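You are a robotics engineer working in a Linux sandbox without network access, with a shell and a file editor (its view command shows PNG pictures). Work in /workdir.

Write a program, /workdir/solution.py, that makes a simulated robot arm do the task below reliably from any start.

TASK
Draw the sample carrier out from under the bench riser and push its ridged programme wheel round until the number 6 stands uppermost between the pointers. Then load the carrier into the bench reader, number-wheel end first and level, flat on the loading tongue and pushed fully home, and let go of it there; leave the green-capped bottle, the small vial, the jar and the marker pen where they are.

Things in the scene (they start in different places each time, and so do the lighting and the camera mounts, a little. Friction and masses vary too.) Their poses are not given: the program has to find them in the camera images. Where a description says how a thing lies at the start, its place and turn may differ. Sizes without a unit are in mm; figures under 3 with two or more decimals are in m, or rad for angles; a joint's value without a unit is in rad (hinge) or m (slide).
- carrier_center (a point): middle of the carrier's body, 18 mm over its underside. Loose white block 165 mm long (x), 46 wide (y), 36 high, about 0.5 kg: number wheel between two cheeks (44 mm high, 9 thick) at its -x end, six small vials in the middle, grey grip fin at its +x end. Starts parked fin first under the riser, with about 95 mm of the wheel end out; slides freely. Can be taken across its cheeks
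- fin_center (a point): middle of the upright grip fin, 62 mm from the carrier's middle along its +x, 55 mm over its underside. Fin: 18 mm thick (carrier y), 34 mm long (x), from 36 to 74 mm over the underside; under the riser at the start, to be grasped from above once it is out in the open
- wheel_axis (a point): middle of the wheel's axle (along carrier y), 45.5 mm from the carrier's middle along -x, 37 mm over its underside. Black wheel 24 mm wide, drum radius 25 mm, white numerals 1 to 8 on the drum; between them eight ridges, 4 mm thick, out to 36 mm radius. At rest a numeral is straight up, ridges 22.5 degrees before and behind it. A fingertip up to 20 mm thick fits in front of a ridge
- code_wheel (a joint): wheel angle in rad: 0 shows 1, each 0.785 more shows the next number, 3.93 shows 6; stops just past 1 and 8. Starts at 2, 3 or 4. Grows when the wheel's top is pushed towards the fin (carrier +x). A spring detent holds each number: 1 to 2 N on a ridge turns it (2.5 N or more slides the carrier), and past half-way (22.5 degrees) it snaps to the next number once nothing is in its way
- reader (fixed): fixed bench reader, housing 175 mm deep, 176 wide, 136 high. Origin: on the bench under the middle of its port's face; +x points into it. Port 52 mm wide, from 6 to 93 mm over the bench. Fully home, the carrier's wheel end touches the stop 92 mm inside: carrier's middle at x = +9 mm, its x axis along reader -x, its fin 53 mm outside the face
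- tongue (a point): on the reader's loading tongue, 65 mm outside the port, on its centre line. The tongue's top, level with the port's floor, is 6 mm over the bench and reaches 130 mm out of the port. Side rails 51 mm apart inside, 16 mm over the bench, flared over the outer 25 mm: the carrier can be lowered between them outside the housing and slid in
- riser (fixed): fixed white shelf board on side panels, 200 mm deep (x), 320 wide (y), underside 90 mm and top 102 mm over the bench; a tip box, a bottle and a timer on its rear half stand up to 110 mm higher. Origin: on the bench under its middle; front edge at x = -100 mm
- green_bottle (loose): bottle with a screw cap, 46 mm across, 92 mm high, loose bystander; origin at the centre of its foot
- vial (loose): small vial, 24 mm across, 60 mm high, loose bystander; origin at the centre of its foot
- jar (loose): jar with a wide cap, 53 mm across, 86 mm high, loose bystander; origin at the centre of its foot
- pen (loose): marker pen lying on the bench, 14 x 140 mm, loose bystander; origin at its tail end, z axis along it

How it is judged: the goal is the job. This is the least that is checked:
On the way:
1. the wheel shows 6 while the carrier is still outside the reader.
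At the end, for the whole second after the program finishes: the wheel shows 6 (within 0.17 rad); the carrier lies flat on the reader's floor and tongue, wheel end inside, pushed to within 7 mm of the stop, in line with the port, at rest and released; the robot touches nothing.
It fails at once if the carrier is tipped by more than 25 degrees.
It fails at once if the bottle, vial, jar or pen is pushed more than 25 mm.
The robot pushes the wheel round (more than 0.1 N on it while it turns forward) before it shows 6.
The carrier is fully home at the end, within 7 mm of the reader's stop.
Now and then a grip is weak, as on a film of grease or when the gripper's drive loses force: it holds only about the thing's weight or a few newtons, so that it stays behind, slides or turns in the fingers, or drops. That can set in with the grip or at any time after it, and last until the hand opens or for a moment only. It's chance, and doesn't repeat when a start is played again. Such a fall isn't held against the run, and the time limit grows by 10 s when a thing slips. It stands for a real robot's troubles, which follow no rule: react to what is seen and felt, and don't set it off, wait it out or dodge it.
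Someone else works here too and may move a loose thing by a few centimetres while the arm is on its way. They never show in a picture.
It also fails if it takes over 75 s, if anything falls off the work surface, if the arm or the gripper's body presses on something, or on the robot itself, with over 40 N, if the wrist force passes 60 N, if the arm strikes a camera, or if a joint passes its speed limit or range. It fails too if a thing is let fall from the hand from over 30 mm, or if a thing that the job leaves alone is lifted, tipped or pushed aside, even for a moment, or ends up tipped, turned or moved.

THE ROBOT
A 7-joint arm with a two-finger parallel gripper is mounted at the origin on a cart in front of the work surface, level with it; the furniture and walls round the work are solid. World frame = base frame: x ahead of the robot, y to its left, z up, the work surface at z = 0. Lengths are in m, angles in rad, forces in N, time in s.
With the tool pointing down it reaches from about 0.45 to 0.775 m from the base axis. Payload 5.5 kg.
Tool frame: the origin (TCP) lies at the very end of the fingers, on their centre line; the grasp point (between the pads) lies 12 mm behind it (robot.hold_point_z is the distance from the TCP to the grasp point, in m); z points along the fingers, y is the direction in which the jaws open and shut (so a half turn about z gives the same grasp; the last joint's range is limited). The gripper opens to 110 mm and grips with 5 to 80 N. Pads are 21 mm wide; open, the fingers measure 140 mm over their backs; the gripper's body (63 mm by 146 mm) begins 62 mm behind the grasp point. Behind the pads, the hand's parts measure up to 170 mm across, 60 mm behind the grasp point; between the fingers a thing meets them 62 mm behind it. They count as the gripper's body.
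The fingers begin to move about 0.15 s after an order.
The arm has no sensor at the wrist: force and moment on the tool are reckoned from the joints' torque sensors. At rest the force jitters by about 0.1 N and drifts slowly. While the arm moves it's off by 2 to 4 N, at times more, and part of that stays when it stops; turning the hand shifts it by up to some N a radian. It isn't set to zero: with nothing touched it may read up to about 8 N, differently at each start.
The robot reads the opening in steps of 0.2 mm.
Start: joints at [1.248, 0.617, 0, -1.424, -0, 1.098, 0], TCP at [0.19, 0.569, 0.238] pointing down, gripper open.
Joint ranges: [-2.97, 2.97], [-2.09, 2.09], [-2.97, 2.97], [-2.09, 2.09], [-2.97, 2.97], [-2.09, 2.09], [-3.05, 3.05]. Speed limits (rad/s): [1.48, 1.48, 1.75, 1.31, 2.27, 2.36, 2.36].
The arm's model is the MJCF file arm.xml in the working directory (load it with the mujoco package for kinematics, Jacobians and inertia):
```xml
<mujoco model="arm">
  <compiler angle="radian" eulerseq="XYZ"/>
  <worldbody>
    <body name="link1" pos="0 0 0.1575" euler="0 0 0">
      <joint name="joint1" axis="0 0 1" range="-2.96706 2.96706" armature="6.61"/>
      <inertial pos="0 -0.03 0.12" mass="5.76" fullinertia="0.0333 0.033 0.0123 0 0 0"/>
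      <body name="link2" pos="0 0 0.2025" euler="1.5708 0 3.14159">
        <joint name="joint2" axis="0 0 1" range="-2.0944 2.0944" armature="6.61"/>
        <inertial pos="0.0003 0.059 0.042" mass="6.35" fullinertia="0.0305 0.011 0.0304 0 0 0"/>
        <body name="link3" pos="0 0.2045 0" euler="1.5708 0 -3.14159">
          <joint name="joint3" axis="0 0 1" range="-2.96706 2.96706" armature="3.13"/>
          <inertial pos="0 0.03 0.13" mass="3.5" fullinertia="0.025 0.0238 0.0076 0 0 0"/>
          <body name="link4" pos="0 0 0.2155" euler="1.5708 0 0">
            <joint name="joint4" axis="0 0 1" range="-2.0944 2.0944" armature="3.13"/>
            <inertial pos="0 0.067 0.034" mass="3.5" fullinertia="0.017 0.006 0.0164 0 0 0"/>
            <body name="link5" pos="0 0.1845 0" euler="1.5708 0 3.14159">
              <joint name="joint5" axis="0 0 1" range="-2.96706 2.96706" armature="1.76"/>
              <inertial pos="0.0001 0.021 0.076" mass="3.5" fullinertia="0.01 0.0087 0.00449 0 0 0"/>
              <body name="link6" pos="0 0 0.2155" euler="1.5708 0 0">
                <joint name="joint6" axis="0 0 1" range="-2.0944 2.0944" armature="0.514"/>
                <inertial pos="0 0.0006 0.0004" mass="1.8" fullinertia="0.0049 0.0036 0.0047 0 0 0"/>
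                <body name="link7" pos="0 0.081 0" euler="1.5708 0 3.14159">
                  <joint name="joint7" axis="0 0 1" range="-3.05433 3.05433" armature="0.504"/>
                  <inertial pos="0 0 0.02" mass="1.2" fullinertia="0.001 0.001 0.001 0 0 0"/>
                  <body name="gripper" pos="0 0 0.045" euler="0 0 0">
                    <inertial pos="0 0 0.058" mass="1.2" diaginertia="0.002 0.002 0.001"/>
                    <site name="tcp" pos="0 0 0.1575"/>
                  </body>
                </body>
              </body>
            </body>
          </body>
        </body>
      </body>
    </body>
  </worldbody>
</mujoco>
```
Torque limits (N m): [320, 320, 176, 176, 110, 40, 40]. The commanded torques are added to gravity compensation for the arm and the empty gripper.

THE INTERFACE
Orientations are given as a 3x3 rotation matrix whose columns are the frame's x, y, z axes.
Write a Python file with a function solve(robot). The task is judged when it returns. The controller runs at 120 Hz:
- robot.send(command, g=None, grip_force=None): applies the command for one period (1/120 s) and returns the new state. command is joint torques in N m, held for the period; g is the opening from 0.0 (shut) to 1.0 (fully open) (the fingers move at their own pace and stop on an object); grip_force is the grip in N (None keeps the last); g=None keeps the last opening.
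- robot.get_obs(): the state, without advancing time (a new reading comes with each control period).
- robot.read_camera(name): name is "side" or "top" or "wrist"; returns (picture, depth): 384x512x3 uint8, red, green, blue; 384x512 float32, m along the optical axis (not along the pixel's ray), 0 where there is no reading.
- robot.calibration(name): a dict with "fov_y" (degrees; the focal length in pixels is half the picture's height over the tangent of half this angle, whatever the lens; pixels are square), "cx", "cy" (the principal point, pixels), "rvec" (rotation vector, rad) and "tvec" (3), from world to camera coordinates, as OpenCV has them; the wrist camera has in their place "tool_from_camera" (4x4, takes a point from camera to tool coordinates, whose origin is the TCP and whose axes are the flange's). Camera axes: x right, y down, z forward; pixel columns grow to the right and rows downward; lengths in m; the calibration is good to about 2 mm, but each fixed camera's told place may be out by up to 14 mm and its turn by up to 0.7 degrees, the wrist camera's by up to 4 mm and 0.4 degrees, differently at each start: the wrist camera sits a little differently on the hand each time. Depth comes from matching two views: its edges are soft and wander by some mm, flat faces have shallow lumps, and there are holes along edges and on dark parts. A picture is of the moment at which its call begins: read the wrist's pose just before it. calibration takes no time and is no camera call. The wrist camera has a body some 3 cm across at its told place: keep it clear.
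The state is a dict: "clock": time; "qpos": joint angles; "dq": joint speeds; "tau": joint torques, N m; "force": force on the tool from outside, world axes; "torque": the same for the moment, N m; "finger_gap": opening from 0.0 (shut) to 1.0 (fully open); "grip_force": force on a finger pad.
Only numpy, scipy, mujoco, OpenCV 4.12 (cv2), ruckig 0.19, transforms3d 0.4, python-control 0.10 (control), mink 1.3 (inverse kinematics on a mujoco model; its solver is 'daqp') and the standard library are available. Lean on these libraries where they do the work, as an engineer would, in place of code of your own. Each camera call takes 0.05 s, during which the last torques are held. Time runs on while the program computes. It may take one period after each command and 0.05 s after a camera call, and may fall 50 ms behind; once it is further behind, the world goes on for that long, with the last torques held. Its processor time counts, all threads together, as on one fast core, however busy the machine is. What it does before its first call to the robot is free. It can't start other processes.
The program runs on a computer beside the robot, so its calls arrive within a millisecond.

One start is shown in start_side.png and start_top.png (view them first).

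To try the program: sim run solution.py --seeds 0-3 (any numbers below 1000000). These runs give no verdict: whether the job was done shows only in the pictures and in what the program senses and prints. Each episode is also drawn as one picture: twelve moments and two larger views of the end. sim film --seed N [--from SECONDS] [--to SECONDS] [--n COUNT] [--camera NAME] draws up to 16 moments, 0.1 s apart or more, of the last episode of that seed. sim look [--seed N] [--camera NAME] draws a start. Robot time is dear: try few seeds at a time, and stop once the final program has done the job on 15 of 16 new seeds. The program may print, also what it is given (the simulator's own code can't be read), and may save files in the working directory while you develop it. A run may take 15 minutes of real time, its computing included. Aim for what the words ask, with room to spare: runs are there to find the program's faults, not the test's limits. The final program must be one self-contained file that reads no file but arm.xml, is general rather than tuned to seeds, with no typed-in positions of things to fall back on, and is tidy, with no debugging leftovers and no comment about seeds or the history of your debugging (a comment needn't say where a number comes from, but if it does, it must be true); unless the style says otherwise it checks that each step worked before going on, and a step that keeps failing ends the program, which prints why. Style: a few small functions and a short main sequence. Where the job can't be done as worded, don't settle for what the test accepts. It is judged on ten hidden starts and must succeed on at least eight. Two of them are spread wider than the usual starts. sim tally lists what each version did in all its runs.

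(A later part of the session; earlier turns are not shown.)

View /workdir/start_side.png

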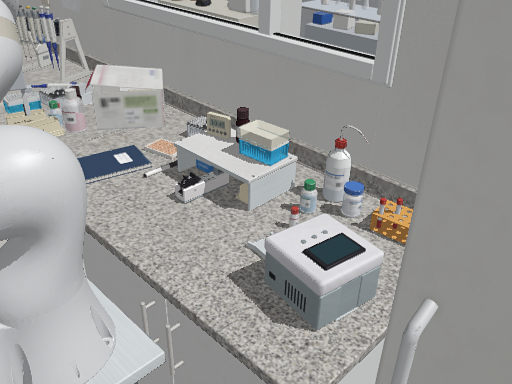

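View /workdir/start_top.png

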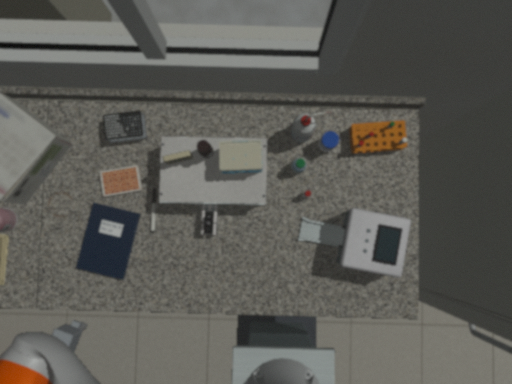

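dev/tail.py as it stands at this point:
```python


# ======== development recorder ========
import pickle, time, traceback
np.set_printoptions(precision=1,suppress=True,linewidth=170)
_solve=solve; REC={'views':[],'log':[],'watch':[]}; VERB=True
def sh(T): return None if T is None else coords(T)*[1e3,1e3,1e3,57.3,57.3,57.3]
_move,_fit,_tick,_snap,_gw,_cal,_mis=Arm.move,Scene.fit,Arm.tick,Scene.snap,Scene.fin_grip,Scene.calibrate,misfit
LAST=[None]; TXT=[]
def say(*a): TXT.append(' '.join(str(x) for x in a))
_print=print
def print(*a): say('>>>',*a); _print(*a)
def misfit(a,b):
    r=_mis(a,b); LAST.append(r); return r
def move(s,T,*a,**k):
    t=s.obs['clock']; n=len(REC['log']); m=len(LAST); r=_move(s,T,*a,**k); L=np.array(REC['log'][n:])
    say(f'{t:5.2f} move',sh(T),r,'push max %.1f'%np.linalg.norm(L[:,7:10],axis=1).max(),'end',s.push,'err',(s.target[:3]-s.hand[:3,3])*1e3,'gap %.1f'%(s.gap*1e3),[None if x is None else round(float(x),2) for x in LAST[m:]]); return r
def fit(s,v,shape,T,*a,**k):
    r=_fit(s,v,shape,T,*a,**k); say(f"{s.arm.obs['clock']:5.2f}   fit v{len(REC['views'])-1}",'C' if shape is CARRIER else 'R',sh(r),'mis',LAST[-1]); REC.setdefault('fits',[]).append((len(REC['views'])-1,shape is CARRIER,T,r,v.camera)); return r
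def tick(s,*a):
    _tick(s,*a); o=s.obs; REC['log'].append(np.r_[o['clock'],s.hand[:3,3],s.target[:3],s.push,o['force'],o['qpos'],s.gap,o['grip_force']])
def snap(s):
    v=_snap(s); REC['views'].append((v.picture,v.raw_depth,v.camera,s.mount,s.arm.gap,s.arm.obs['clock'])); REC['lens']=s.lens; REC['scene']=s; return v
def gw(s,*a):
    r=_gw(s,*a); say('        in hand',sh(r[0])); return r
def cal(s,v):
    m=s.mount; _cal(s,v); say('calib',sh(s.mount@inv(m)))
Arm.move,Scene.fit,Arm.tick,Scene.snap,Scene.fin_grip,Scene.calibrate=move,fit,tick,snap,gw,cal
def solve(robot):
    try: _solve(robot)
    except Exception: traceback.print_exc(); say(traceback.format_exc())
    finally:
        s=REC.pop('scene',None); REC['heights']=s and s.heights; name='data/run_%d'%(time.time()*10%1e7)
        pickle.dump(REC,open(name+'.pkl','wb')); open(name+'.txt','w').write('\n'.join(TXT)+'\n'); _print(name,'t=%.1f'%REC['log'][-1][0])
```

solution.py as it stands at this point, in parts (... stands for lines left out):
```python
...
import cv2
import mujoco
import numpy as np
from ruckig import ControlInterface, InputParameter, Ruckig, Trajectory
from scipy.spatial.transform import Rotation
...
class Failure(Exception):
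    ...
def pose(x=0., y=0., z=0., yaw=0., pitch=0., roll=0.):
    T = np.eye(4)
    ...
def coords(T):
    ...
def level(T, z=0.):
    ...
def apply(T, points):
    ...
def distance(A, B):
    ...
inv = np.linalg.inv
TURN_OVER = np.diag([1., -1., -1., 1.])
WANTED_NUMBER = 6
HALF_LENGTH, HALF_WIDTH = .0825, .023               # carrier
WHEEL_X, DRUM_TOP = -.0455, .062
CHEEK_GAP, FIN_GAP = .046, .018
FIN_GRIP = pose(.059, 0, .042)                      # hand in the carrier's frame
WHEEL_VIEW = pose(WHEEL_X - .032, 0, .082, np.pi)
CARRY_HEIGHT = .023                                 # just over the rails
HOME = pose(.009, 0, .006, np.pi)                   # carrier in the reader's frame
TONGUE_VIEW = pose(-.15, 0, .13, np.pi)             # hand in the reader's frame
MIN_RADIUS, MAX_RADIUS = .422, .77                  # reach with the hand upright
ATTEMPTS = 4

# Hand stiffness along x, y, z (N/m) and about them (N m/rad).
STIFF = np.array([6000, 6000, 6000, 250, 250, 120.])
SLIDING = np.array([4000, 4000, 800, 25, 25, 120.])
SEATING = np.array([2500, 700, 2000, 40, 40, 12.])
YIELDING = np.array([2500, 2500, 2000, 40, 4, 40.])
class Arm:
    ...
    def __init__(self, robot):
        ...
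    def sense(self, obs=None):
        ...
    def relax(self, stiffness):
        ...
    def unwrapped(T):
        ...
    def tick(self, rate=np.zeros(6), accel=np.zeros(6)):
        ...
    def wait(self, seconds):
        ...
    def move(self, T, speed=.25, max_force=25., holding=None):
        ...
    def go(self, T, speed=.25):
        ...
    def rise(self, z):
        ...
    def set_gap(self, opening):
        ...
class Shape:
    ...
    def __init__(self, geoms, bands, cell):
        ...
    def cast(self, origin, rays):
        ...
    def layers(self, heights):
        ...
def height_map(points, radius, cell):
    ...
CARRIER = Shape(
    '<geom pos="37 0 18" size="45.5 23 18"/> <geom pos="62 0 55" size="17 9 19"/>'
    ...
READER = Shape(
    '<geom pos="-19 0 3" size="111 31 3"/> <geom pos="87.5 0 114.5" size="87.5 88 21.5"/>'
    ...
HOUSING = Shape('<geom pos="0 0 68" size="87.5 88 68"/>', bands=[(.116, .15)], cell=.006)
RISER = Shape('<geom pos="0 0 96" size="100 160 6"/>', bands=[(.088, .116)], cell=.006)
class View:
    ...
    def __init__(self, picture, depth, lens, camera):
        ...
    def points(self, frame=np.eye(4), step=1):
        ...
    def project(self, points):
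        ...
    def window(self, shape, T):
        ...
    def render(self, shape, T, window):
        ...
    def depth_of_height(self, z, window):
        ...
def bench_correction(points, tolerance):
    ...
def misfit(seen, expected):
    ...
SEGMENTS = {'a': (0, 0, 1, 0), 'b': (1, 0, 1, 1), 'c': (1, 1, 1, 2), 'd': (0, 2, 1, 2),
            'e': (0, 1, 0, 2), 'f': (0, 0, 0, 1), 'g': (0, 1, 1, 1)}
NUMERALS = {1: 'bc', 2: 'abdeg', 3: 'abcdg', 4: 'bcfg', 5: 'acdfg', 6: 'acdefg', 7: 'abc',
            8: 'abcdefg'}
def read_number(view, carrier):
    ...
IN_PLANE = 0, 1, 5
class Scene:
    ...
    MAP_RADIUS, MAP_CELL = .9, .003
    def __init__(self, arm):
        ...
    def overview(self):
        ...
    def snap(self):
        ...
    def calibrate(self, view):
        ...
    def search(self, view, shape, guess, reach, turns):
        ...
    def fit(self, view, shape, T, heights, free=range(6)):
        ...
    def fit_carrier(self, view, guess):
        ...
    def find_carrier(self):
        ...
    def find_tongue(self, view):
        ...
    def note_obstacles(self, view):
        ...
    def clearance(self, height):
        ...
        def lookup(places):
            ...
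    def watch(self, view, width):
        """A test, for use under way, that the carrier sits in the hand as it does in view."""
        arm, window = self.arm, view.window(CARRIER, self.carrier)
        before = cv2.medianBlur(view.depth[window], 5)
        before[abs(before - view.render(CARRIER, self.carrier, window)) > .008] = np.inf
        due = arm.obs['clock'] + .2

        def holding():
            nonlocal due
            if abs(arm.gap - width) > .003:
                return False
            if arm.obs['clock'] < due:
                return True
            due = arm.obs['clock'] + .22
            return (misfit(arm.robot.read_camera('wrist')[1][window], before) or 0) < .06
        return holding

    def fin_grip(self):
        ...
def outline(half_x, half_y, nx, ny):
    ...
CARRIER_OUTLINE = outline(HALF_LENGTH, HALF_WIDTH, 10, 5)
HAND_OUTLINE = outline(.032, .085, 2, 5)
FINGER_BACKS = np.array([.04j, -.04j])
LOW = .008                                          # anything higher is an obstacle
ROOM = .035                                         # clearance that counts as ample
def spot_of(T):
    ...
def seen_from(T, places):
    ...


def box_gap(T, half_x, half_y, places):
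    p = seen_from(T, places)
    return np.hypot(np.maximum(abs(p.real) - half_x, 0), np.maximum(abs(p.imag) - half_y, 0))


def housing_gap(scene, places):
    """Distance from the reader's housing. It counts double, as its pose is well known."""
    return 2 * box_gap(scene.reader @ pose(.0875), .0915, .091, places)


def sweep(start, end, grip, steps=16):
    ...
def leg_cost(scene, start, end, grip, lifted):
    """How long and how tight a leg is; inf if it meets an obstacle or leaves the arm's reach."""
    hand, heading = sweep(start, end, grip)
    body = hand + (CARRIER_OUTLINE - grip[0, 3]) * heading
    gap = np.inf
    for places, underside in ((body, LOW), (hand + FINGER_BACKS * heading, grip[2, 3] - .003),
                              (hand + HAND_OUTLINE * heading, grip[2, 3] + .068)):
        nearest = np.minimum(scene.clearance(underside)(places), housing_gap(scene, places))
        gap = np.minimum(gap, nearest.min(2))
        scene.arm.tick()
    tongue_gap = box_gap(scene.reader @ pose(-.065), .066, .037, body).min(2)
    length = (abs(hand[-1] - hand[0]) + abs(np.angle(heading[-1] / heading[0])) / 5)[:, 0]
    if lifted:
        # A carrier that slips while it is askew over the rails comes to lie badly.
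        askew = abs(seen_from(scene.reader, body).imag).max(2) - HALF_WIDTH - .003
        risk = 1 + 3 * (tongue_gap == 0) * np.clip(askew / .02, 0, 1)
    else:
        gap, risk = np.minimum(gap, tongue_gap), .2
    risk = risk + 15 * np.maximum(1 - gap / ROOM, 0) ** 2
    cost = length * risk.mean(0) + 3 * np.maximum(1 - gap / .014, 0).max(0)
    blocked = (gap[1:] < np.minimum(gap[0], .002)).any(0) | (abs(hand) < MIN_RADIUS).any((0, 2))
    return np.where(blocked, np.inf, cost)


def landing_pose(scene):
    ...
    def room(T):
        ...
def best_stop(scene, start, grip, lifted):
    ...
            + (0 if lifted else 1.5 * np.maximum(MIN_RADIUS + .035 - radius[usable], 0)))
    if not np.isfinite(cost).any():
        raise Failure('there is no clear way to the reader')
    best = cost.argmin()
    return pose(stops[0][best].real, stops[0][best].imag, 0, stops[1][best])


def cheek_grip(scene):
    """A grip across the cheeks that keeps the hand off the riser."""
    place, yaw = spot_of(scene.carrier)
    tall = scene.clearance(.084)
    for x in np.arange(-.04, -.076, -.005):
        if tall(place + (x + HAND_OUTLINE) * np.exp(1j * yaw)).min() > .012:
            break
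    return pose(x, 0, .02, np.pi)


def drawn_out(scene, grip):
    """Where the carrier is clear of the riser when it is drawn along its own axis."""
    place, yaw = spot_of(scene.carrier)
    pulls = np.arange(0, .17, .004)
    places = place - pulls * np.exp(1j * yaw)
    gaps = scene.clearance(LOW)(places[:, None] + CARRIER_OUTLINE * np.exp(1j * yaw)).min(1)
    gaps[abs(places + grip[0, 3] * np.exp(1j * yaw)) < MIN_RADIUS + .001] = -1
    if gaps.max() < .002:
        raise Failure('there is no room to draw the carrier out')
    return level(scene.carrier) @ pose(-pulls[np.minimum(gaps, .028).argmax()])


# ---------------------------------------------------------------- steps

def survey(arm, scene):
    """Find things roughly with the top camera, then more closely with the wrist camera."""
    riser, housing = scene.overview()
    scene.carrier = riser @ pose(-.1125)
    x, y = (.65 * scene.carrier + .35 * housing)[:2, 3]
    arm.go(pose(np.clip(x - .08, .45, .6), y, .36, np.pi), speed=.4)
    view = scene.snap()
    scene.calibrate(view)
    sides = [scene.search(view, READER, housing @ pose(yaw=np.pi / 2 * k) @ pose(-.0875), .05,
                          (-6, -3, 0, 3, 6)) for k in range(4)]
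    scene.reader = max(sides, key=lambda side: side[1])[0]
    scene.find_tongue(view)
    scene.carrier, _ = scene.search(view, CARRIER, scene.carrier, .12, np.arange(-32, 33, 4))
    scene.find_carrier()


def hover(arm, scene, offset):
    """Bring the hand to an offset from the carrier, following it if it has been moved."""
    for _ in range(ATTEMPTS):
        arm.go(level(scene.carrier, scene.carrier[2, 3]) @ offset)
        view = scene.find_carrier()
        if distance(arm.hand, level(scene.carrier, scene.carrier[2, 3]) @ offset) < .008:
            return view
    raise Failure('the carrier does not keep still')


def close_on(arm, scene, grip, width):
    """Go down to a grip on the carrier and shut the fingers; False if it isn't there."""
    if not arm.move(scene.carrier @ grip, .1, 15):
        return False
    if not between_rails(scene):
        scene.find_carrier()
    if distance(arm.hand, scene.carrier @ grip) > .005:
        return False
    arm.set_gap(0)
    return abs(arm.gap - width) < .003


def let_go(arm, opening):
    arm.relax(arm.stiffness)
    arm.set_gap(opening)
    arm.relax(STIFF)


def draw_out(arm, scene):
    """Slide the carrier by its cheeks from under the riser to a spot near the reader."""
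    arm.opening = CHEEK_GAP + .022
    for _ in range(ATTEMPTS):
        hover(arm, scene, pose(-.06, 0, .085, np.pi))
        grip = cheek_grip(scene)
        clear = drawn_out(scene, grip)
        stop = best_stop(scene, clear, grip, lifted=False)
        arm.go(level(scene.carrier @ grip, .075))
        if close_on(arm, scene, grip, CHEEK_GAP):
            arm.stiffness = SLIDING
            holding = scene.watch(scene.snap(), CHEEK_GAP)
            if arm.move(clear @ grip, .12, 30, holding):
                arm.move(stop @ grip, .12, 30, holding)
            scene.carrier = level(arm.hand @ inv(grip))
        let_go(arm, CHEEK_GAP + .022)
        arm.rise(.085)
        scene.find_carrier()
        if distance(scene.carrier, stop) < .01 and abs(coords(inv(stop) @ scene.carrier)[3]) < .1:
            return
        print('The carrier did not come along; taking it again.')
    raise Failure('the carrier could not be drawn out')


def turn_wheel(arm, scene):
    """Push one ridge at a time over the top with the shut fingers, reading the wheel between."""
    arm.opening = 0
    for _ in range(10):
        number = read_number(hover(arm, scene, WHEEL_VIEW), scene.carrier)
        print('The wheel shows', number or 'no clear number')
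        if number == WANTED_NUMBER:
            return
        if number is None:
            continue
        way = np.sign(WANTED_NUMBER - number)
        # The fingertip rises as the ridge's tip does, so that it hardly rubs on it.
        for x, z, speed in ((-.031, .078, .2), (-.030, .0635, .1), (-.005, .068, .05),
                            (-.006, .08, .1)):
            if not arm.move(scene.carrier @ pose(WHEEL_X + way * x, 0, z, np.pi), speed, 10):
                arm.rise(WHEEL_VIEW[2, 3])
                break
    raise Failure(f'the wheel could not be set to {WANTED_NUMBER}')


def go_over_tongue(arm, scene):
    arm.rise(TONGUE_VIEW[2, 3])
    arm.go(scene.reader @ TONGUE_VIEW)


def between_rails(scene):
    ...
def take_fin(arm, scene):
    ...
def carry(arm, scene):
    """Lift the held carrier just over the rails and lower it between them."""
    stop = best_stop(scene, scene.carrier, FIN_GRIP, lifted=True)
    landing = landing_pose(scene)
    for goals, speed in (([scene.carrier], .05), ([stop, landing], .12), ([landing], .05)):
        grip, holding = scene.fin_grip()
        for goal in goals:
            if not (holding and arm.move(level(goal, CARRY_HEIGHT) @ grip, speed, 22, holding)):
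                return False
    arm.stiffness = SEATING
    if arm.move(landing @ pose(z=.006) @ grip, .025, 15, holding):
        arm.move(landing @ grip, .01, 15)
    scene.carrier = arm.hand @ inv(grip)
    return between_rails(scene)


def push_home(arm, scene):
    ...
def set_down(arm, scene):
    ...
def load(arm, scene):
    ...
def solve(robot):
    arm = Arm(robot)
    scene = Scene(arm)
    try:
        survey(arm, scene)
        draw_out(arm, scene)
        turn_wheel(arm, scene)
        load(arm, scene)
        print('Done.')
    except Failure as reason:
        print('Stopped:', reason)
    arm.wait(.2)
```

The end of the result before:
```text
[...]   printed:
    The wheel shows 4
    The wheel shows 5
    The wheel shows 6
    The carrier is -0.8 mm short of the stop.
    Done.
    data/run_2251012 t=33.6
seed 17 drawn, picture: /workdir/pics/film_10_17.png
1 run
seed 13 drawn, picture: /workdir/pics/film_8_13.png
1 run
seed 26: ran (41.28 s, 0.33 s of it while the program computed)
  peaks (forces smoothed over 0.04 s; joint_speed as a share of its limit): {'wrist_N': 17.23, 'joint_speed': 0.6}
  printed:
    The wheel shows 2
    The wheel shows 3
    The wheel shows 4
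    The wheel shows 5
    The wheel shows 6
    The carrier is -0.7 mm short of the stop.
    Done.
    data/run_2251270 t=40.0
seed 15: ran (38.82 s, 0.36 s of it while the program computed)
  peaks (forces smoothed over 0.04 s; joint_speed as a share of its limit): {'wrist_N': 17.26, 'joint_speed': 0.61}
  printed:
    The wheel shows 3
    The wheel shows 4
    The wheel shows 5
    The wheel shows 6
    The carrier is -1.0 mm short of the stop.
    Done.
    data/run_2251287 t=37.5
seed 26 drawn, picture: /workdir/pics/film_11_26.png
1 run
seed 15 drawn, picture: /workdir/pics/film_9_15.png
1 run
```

```bash
cd /workdir; for f in data/run_2251*.txt data/run_2249465.txt data/run_2249300.txt; do echo $f; grep -E "fit v[0-6] |calib|False" $f; done; sed -n '5,14p' data/run_2251010.txt;  tail -22 data/run_2251012.txt; python dev/plan.py data/run_2251*.pkl; sim tally
```

View /workdir/m.png

View /workdir/pics/film_8_13.png

```text
data/run_2251010.txt
calib [ 2.7 -0.  -3.7  0.2 -0.  -0.1]
 2.77   fit v0 R [ 482.  -158.3    0.   -79.8    0.     0. ] mis 0.0022935779816513763
 3.12   fit v1 C [508.9 186.3   0.   29.3   0.    0. ] mis 0.0
 4.91   fit v2 C [509.2 186.6   0.   28.8   0.    0. ] mis 0.011884550084889643
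 6.48   fit v3 C [508.8 186.5   0.   28.9   0.    0. ] mis 0.020085402498813854
10.83   fit v5 C [437.6  93.3   0.   99.6   0.    0. ] mis 0.02580693142942139
11.61   fit v6 C [437.6  93.    0.   99.6   0.    0. ] mis 0.013485901103391908
29.14 move [ 474.7 -120.3   47.3  100.     0.2    0.1] False push max 17.5 end [  2.1 -14.3  -0.1] err [ 0.6 -5.5 -0.1] gap 17.7 []
data/run_2251012.txt
calib [ 0.2 -2.7 -1.6  0.1 -0.2 -0.1]
 2.98   fit v0 R [ 586.7 -201.2    0.   -98.8    0.     0. ] mis 0.0021204410517387615
 3.33   fit v1 C [608.2 162.4   0.    7.4   0.    0. ] mis 0.020066889632107024
 5.18   fit v2 C [608.9 163.9   0.    7.7   0.    0. ] mis 0.01225972453458453
 6.76   fit v3 C [608.5 164.    0.    7.9   0.    0. ] mis 0.027158595951831923
12.40   fit v5 C [477.4 -89.4   0.   80.7   0.    0. ] mis 0.038510147944390755
13.18   fit v6 C [477.4 -89.6   0.   80.7   0.    0. ] mis 0.01754525879256719
30.18 move [ 592.5 -162.6   47.5   81.4    0.2    0.1] False push max 17.9 end [ -2.  -14.6  -0.2] err [-0.7 -5.7 -0.1] gap 17.7 []
data/run_2251270.txt
calib [-2.8  0.1  0.6  0.2  0.1  0.3]
 2.77   fit v0 R [ 466.6 -128.6    0.   -82.4    0.     0. ] mis 0.0010368066355624676
 3.12   fit v1 C [582.7 175.1   0.  -22.5   0.    0. ] mis 0.008287292817679558
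 4.99   fit v2 C [583.  176.    0.  -22.8   0.    0. ] mis 0.01178318931657502
 6.56   fit v3 C [582.8 176.4   0.  -22.4   0.    0. ] mis 0.001279707495429616
11.89   fit v5 C [417.3 247.7   0.   97.1   0.    0. ] mis 0.022987597756536853
12.67   fit v6 C [417.2 248.3   0.   97.2   0.    0. ] mis 0.015068049254698639
36.66 move [461.3 -89.9  47.7  96.9   0.1  -0.1] False push max 17.6 end [  2.2 -14.5  -0.7] err [ 1.  -5.3 -0.1] gap 17.7 []
data/run_2251287.txt
calib [ 1.1  2.9 -3.5  0.   0.3  0.2]
 2.77   fit v0 R [ 438.1 -201.2    0.   -88.2    0.     0. ] mis 0.00328484279680901
 3.12   fit v1 C [571.2 212.6   0.  -24.5   0.    0. ] mis 0.0070921985815602835
 5.08   fit v2 C [571.8 215.2   0.  -23.1   0.    0. ] mis 0.014416553595658074
 6.64   fit v3 C [571.4 215.2   0.  -23.5   0.    0. ] mis 0.013532215900353682
11.89   fit v5 C [427.1 179.8   0.   91.4   0.    0. ] mis 0.030002955956251846
12.66   fit v6 C [427.  179.5   0.   91.4   0.    0. ] mis 0.017974117271129575
34.17 move [ 436.4 -161.8   47.2   91.1    0.2    0.2] False push max 17.5 end [  0.3 -14.3  -0.6] err [ 0.1 -5.4 -0.2] gap 17.7 []
data/run_2249465.txt
calib [-2.7 -1.9  1.3 -0.   0.  -0.3]
 2.84   fit v0 R [ 498.  -167.1    0.   -86.     0.     0. ] mis 0.0017793594306049821
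 3.20   fit v1 C [570.6 186.    0.   -3.7   0.    0. ] mis 0.0196078431372549
 5.12   fit v2 C [570.9 187.3   0.   -3.1   0.    0. ] mis 0.015772870662460567
 6.67   fit v3 C [570.6 187.4   0.   -3.2   0.    0. ] mis 0.005274467669466693
11.61   fit v5 C [448.9 184.1   0.   93.5   0.    0. ] mis 0.02483576349943919
12.38   fit v6 C [448.8 184.5   0.   93.6   0.    0. ] mis 0.01505922165820643
36.24 move [ 495.5 -128.2   47.6   93.8   -0.     0.1] False push max 17.6 end [  1.1 -14.5  -0.4] err [ 0.4 -5.5 -0.1] gap 17.7 []
data/run_2249300.txt
calib [ 1.6 -0.3 -2.   0.1  0.   0.3]
 2.65   fit v0 R [453.  -79.4   0.  -85.4   0.    0. ] mis 0.0015463917525773195
 3.01   fit v1 C [587.9 253.6   0.   -5.    0.    0. ] mis 0.025718608169440244
 4.88   fit v2 C [589.  254.7   0.   -4.4   0.    0. ] mis 0.01311787072243346
 6.40   fit v3 C [588.8 254.9   0.   -4.4   0.    0. ] mis 0.00506649778340722
11.36   fit v5 C [433.6 173.3   0.   93.9   0.    0. ] mis 0.017348854675178372
12.11   fit v6 C [433.6 173.1   0.   94.    0.    0. ] mis 0.013515700874069277
29.66 move [449.4 -39.7  47.5  94.    0.    0.2] False push max 17.9 end [  1.1 -14.6  -0.4] err [ 0.5 -5.5 -0.2] gap 17.7 []
 3.13 move [ 456.6  156.9   85.  -150.7    0.     0. ] True push max 5.7 end [ 1.1  0.3 -1.5] err [ 0.2  0.2 -0.4] gap 68.0 []
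 4.91   fit v2 C [509.2 186.6   0.   28.8   0.    0. ] mis 0.011884550084889643
 4.97 move [ 474.2  167.4   75.  -151.2    0.     0. ] True push max 2.7 end [ 1.7  1.2 -1. ] err [ 0.2  0.1 -0.1] gap 68.0 []
 5.43 move [ 474.2  167.4   20.  -151.2    0.     0. ] True push max 2.8 end [ 0.6 -0.1 -1.4] err [ 0.1  0.  -0.2] gap 68.0 []
 6.48   fit v3 C [508.8 186.5   0.   28.9   0.    0. ] mis 0.020085402498813854
 7.08 move [ 404.   128.9   20.  -151.2    0.     0. ] True push max 7.3 end [-5.5 -3.3  0.8] err [-1.2 -0.7  0. ] gap 45.6 [0.0, 0.0, 0.0, 0.0]
 8.03 move [444.1  52.8  20.  -79.8   0.    0. ] True push max 6.8 end [-1.6 -4.7 -1.4] err [-0.3 -1.1 -1.7] gap 45.6 [0.0, 0.0, 0.0, 0.0, 0.0, 0.0]
 9.96 move [444.3  54.   85.  -80.1   0.    0. ] True push max 3.4 end [-1.  -0.4  1.8] err [-0.1 -0.1  0.4] gap 68.0 []
10.83   fit v5 C [437.6  93.3   0.   99.6   0.    0. ] mis 0.02580693142942139
10.84 move [450.5  16.9  82.  -80.4   0.    0. ] True push max 2.7 end [ 0.2 -2.  -0.2] err [ 0.  -0.3 -0. ] gap 0.5 []
22.52   fit v10 C [477.3 -89.2  -0.5  80.6   0.1   0.1] mis 0.018932564010097366
22.53 move [487.  -30.9  41.5  80.6   0.1   0.1] True push max 3.0 end [ 1.  -0.  -1.4] err [ 0.1  0.  -0.2] gap 38.0 []
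23.68   fit v11 C [477.5 -89.3  -0.3  80.7   0.    0.1] mis 0.0278141974152463
24.45   fit v12 C [477.3 -89.1  -0.3  80.6  -0.1   0.1] mis 0.013222306333585667
        in hand [59.1 -0.1 41.6 -0.   0.2 -0. ]
24.45 move [487.1 -31.   64.6  80.7   0.2  -0. ] True push max 6.8 end [-0.5  0.1  5.7] err [-0.  -0.   0.9] gap 17.7 [0.0, 0.0]
25.35   fit v13 C [477.5 -89.1  22.   80.7  -0.2   0.1] mis 0.012570965125709651
        in hand [59.   0.  41.6  0.   0.3 -0.1]
25.35 move [487.  -31.   64.6  80.7   0.3  -0.1] True push max 4.9 end [-0.2 -0.2  4.8] err [-0.   0.   0.8] gap 17.7 []
25.51 move [609.  -52.3  64.6  81.5   0.3  -0.1] True push max 13.6 end [ 6.5 -0.9  2.2] err [ 0.8 -0.1  0.6] gap 17.7 [0.0, 0.0, 0.0, 0.0, 0.0, 0.0]
27.07   fit v14 C [ 599.8 -110.5   22.4   81.6   -0.    -0.5] mis 0.01240004048992813
        in hand [59.  -0.1 41.6 -0.1  0.3  0.1]
27.07 move [609.1 -52.3  64.6  81.4   0.3   0.1] True push max 5.6 end [-0.2 -0.   5.1] err [ 0.2 -0.   0.7] gap 17.7 []
27.23 move [609.1 -52.3  53.6  81.4   0.3   0.1] True push max 7.2 end [-0.3 -0.2  6.3] err [ 0.3 -0.1  2.6] gap 17.7 [0.0, 0.0, 0.0]
27.80 move [609.1 -52.3  47.6  81.4   0.3   0.1] True push max 5.8 end [ 0.5 -0.  -0.4] err [ 0.1 -0.   0. ] gap 17.7 []
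28.63 move [ 595.  -145.8   47.5   81.4    0.2    0.1] True push max 4.0 end [-0.4 -3.1 -0.2] err [-0.2 -1.2 -0. ] gap 17.7 [0.0, 0.0, 0.0, 0.0, 0.0, 0.0]
30.18 move [ 592.5 -162.6   47.5   81.4    0.2    0.1] False push max 17.9 end [ -2.  -14.6  -0.2] err [-0.7 -5.7 -0.1] gap 17.7 []
31.62 move [ 594.  -150.7  130.    81.3    0.     0. ] True push max 2.5 end [-0.9  0.4  0.9] err [-0.1  0.   0.2] gap 38.0 []
32.34 move [609.1 -51.8 130.   81.5   0.    0. ] True push max 3.1 end [0.5 1.  0.1] err [ 0.   0.3 -0. ] gap 38.0 []
33.35   fit v16 C [ 584.9 -209.8    6.6   81.3    1.3   -0.1] mis 0.013243595310464611
>>> The carrier is -0.8 mm short of the stop.
>>> Done.
data/run_2251010.pkl -0.04 [439.11 148.14   0.    28.77   0.     0.  ] [436.98  92.2    0.   100.2    0.     0.  ] [459.1  -30.83   0.   100.2    0.     0.  ] [-104.5     0.      6.    180.01    0.      0.  ] 0.09859538078308105
data/run_2251012.pkl -0.04 [509.78 150.39   0.     7.74   0.     0.  ] [477.21 -90.7    0.    81.25   0.     0.  ] [477.21 -90.7    0.    81.25   0.     0.  ] [-92.5    0.     6.   180.01   0.     0.  ] 0.1249234676361084
data/run_2251270.pkl -0.04 [487.09 216.26   0.   -22.79   0.     0.  ] [416.44 247.6    0.    97.6    0.     0.  ] [452.76 -24.99   0.    97.6    0.     0.  ] [-104.5     0.      6.    180.01    0.      0.  ] 0.09372401237487793
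data/run_2251287.pkl -0.04 [476.13 255.99   0.   -23.09   0.     0.  ] [425.99 178.15   0.    91.84   0.     0.  ] [428.39 103.18   0.    91.84   0.     0.  ] [-104.5     0.      6.    180.01    0.      0.  ] 0.08899092674255371
version 1, dev/grab.py: 1 runs, on seeds 0; peak wrist force 0 N, highest fall 0 mm, largest shift of a thing to be left alone 1 mm
version 2, dev/e1.py: 1 runs, on seeds 0; peak wrist force 5 N, highest fall 0 mm, largest shift of a thing to be left alone 1 mm
version 3, dev/logged.py: 1 runs, on seeds 0; peak wrist force 24 N, highest fall 0 mm, largest shift of a thing to be left alone 1 mm
version 4, dev/logged.py: 4 runs, on seeds 10-13; peak wrist force 17 N, highest fall 0 mm, largest shift of a thing to be left alone 1 mm
version 5, dev/logged.py: 4 runs, on seeds 13,15,17,26; peak wrist force 17 N, highest fall 0 mm, largest shift of a thing to be left alone 1 mm
The program as it stands hasn't run.
```

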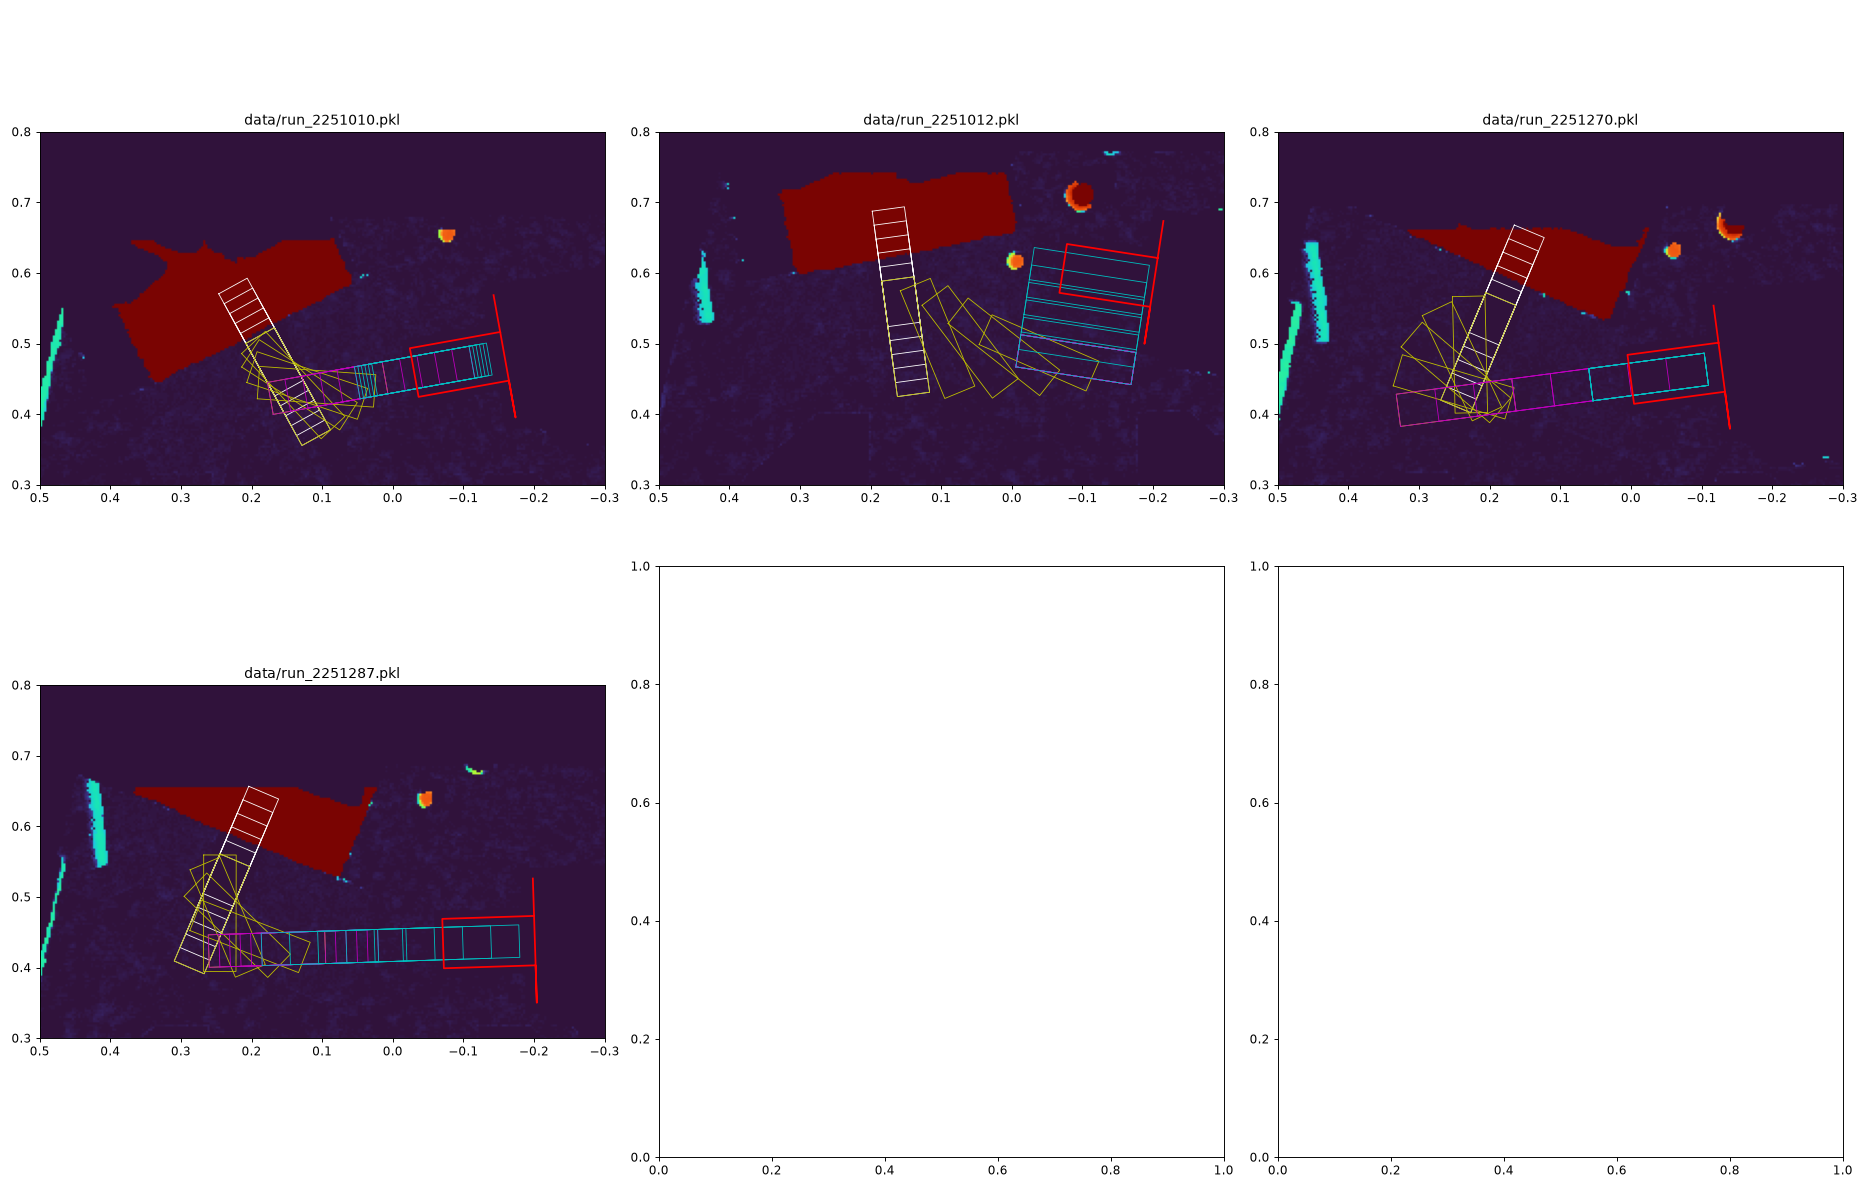

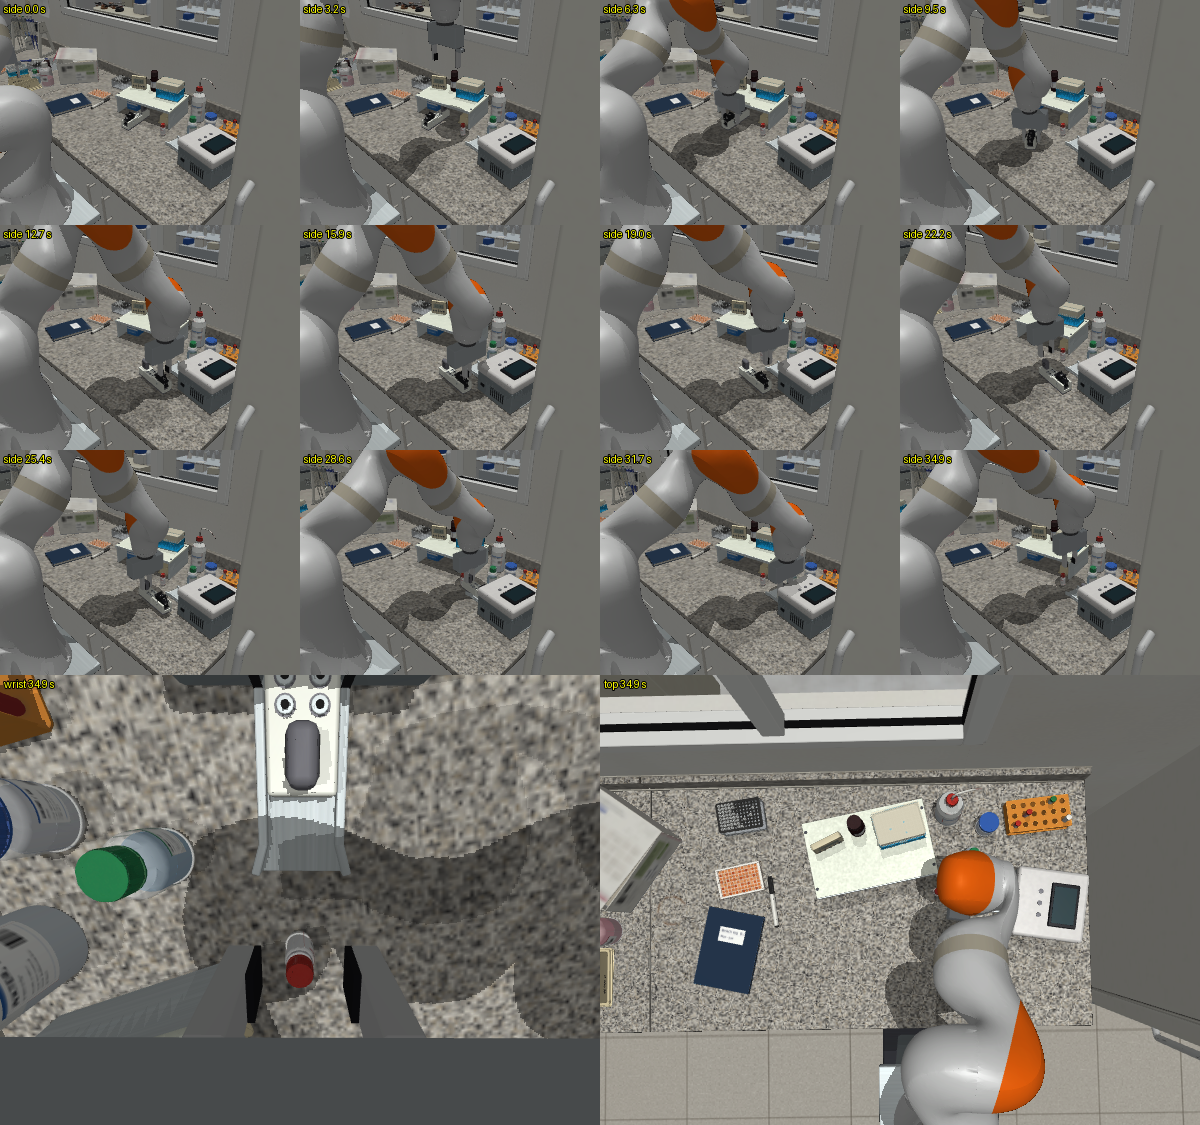

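```bash
cd /workdir; python - <<'E'
exec(open('dev/ed.py').read())
rep("MIN_RADIUS, MAX_RADIUS = .422","MIN_RADIUS, MAX_RADIUS = .421")
between("def cheek_grip","\n\n# ------",'''def cheek_grip(scene):
    """A grip across the carrier, as near its middle as the riser lets the hand come."""
    place, yaw = spot_of(scene.carrier)
    tall = scene.clearance(.088)
    for x in np.arange(0, -.076, -.005):
        if tall(place + (x + HAND_OUTLINE) * np.exp(1j * yaw)).min() > .015:
            break
    return pose(x, 0, .02, np.pi)


def drawn_out(scene, grip):
    """How far the carrier can usefully be drawn along its own axis in this grip, and whether
    it is then clear of the riser."""
    place, yaw = spot_of(scene.carrier)
    pulls, across = np.arange(0, .2, .004), 1j * np.linspace(-HALF_WIDTH, HALF_WIDTH, 5)
    nose, tail, hand = (place + (point - pulls[:, None]) * np.exp(1j * yaw)
                        for point in (across - HALF_LENGTH, across + HALF_LENGTH, grip[0, 3]))
    ahead = np.minimum(scene.clearance(LOW)(nose), tongue_gap(scene, nose)).min(1)
    behind = scene.clearance(.088)(tail).min(1)
    possible = (ahead > .005) & (abs(hand[:, 0]) > MIN_RADIUS + .001)
    n = 0
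    while n + 1 < len(pulls) and possible[n + 1] and behind[n] < .028:
        n += 1
    return level(scene.carrier) @ pose(-pulls[n]), behind[n] > .008


def within_reach(T):
    """A hand pose, moved away from the base if it is too close to it."""
    T = T.copy()
    T[:2, 3] *= max(1, (MIN_RADIUS + .004) / np.hypot(*T[:2, 3]))
    return T
''')
rep("def housing_gap",'''def tongue_gap(scene, places):
    return box_gap(scene.reader @ pose(-.065), .066, .037, places)


def housing_gap''')
rep("    tongue_gap = box_gap(scene.reader @ pose(-.065), .066, .037, body).min(2)\n","    to_tongue = tongue_gap(scene, body).min(2)\n")
rep("(tongue_gap == 0)","(to_tongue == 0)"); rep("np.minimum(gap, tongue_gap), .2","np.minimum(gap, to_tongue), .2")
between("def hover","def close_on",'''def hover(arm, scene, offset):
    """Bring the hand to an offset from the carrier, following it if it has been moved."""
    def goal():
        return within_reach(level(scene.carrier, scene.carrier[2, 3]) @ offset)
    for _ in range(ATTEMPTS):
        arm.go(goal())
        view = scene.find_carrier()
        if distance(arm.hand, goal()) < .008:
            return view
    raise Failure('the carrier does not keep still')


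''')
between("def draw_out","def turn_wheel",'''def draw_out(arm, scene):
    """Slide the carrier by its cheeks from under the riser to a spot near the reader."""
    arm.opening = CHEEK_GAP + .022
    for _ in range(ATTEMPTS):
        hover(arm, scene, pose(-.06, 0, .085, np.pi))
        grip = cheek_grip(scene)
        pulled, clear = drawn_out(scene, grip)
        stop = best_stop(scene, pulled, grip, lifted=False) if clear else pulled
        arm.go(level(scene.carrier @ grip, .08))
        if close_on(arm, scene, grip, CHEEK_GAP):
            arm.stiffness = SLIDING
            holding = scene.watch(scene.snap(), CHEEK_GAP)
            if arm.move(pulled @ grip, .11, 30, holding):
                arm.move(stop @ grip, .11, 30, holding)
            scene.carrier = level(arm.hand @ inv(grip))
        let_go(arm, CHEEK_GAP + .022)
        arm.rise(.085)
        scene.find_carrier()
        x, y, _, yaw, _, _ = coords(inv(stop) @ scene.carrier)
        if clear and np.hypot(x, y) < .01 and abs(yaw) < .1:
            return
        print('The carrier is not out yet; taking it again.')
    raise Failure('the carrier could not be drawn out')


''')
rep("arm.go(scene.reader @ TONGUE_VIEW)","arm.go(within_reach(scene.reader @ TONGUE_VIEW))")
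rep("due = arm.obs['clock'] + .2\n","due = arm.obs['clock'] + .15\n"); rep("due = arm.obs['clock'] + .22","due = arm.obs['clock'] + .15")
rep("([stop, landing], .12)","([stop, landing], .1)")
save()
E
cat >> dev/tail.py <<'E'

# ---- fault injection (development only) ----
FAULTS=__FAULTS__
_ls=solve
class Faulty:
    def __init__(s,r): s.r=r; s.t0={}; s.on=None; s.todo=list(FAULTS); s.now=0
    def __getattr__(s,n): return getattr(s.r,n)
    def send(s,tau,g,f):
        for F in list(s.todo):
            if F[0] in s.t0 and s.now>s.t0[F[0]]+F[1] and g==0 and not s.on: s.on=F+(s.now,); s.todo.remove(F); say('*** FAULT',F,s.now)
        if s.on and (g>0 or s.now>s.on[4]+s.on[3]): s.on=None
        if s.on:
            if s.on[2]=='weak': f=5
            else: g=s.on[2]/110
        o=s.r.send(tau,g,f); s.now=o['clock']; return o
FR=[None]
def mark(name):
    fn=globals()[name]
    def w(*a,**k):
        FR[0].t0.setdefault(name,FR[0].now)
        for F in list(FR[0].todo):
            if F[0]==name and F[1]=='move': a[1].carrier=a[1].carrier@pose(*F[2]); FR[0].todo.remove(F); say('*** FAULT',F)
        return fn(*a,**k)
    globals()[name]=w
for n in ('close_on','carry','push_home','draw_out','turn_wheel','load'): mark(n)
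def solve(robot):
    FR[0]=Faulty(robot); _ls(FR[0])
E
sed -i "s/if F\[0\] in s.t0 and s.now/if F[1]!='move' and F[0] in s.t0 and s.now/; s/'data\/run_%d'%(time.time()\*10%1e7)/'data\/run_%d'%(time.time()*100%1e8)/" dev/tail.py
cat > dev/run.sh <<'E'
cd /workdir; f=dev/logged_$1.py; cat solution.py dev/tail.py | sed "s/__FAULTS__/${2:-[]}/" > $f; sim run $f --seeds $1
E
python - <<'E'
import pickle,numpy as np
L=np.array(pickle.load(open('data/run_2251012.pkl','rb'))['log']); print(L[::60,[0,-2,-1]].round(3)[10:].tolist())
E
bash dev/run.sh 30 "[('draw_out','move',(.025,.03,0,.2)),('close_on',2.1,46.8,99),('carry',2.2,'weak',99)]" > o30 &
bash dev/run.sh 31 "[('close_on',3.8,46.8,99),('carry',2.9,18.8,99),('push_home',1.2,18.8,99)]" > o31 &
bash dev/run.sh 13 "[('load','move',(-.02,.025,0,-.2)),('carry',2.3,18.8,.25),('push_home',0.3,18.8,99)]" > o13 & wait; cat o30 o31 o13
```

```text
[[5.208, 0.068, 0.0], [5.708, 0.068, 0.0], [6.208, 0.068, 0.0], [6.858, 0.068, 0.0], [7.408, 0.046, 69.997], [8.008, 0.046, 69.998], [8.658, 0.046, 69.994], [9.308, 0.046, 69.997], [9.958, 0.046, 69.998], [10.608, 0.046, 70.001], [11.208, 0.046, 69.998], [11.708, 0.068, 0.0], [12.208, 0.068, 0.0], [12.758, 0.008, 0.0], [13.308, 0.001, 0.0], [13.808, 0.001, 0.0], [14.308, 0.001, 0.156], [14.808, 0.001, 0.0], [15.308, 0.001, 0.0], [15.858, 0.001, 0.0], [16.358, 0.001, 0.0], [16.858, 0.001, 0.24], [17.358, 0.001, 0.0], [17.858, 0.001, 0.0], [18.408, 0.001, 0.0], [18.908, 0.001, 0.0], [19.408, 0.001, 0.0], [19.908, 0.001, 0.0], [20.408, 0.001, 0.0], [20.908, 0.001, 0.0], [21.508, 0.001, 0.0], [22.008, 0.038, 0.0], [22.558, 0.038, 0.0], [23.058, 0.038, 0.0], [23.608, 0.038, 0.0], [24.158, 0.018, 69.998], [24.808, 0.018, 69.997], [25.458, 0.018, 69.997], [26.108, 0.018, 69.997], [26.758, 0.018, 69.997], [27.408, 0.018, 69.997], [28.008, 0.018, 69.997], [28.508, 0.018, 69.998], [29.158, 0.018, 69.997], [29.808, 0.018, 69.997], [30.358, 0.018, 69.997], [30.858, 0.018, 69.998], [31.358, 0.024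, 0.0], [31.858, 0.038, 0.0], [32.358, 0.038, 0.0], [32.858, 0.038, 0.0], [33.408, 0.038, 0.0]]
seed 30: ran (51.33 s, 0.53 s of it while the program computed)
  peaks (forces smoothed over 0.04 s; joint_speed as a share of its limit): {'wrist_N': 17.27, 'joint_speed': 0.66}
  printed:
    The carrier is not out yet; taking it again.
    The wheel shows 2
    The wheel shows 3
    The wheel shows 4
    The wheel shows 5
    The wheel shows 6
    The carrier slipped or caught; setting it down.
    The carrier is -1.4 mm short of the stop.
    Done.
    data/run_22548332 t=50.0
seed 30 drawn, picture: /workdir/pics/film_12_30.png
1 run
seed 31: ran (52.53 s, 0.64 s of it while the program computed)
  peaks (forces smoothed over 0.04 s; joint_speed as a share of its limit): {'wrist_N': 17.21, 'joint_speed': 0.66}
  printed:
    The carrier is not out yet; taking it again.
    The wheel shows 3
    The wheel shows 4
    The wheel shows 5
    The wheel shows 6
    The carrier slipped or caught; setting it down.
    The carrier is 31.9 mm short of the stop.
    The carrier is -0.3 mm short of the stop.
    Done.
    data/run_22547115 t=51.2
seed 31 drawn, picture: /workdir/pics/film_13_31.png
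1 run
seed 13: ran (45.44 s, 0.54 s of it while the program computed)
  peaks (forces smoothed over 0.04 s; joint_speed as a share of its limit): {'wrist_N': 17.05, 'joint_speed': 0.73}
  printed:
    The wheel shows 4
    The wheel shows 5
    The wheel shows 6
    The carrier slipped or caught; setting it down.
    The carrier is 82.4 mm short of the stop.
    The carrier is -0.8 mm short of the stop.
    Done.
    data/run_22546638 t=44.1
seed 13 drawn, picture: /workdir/pics/film_14_13.png
1 run
```

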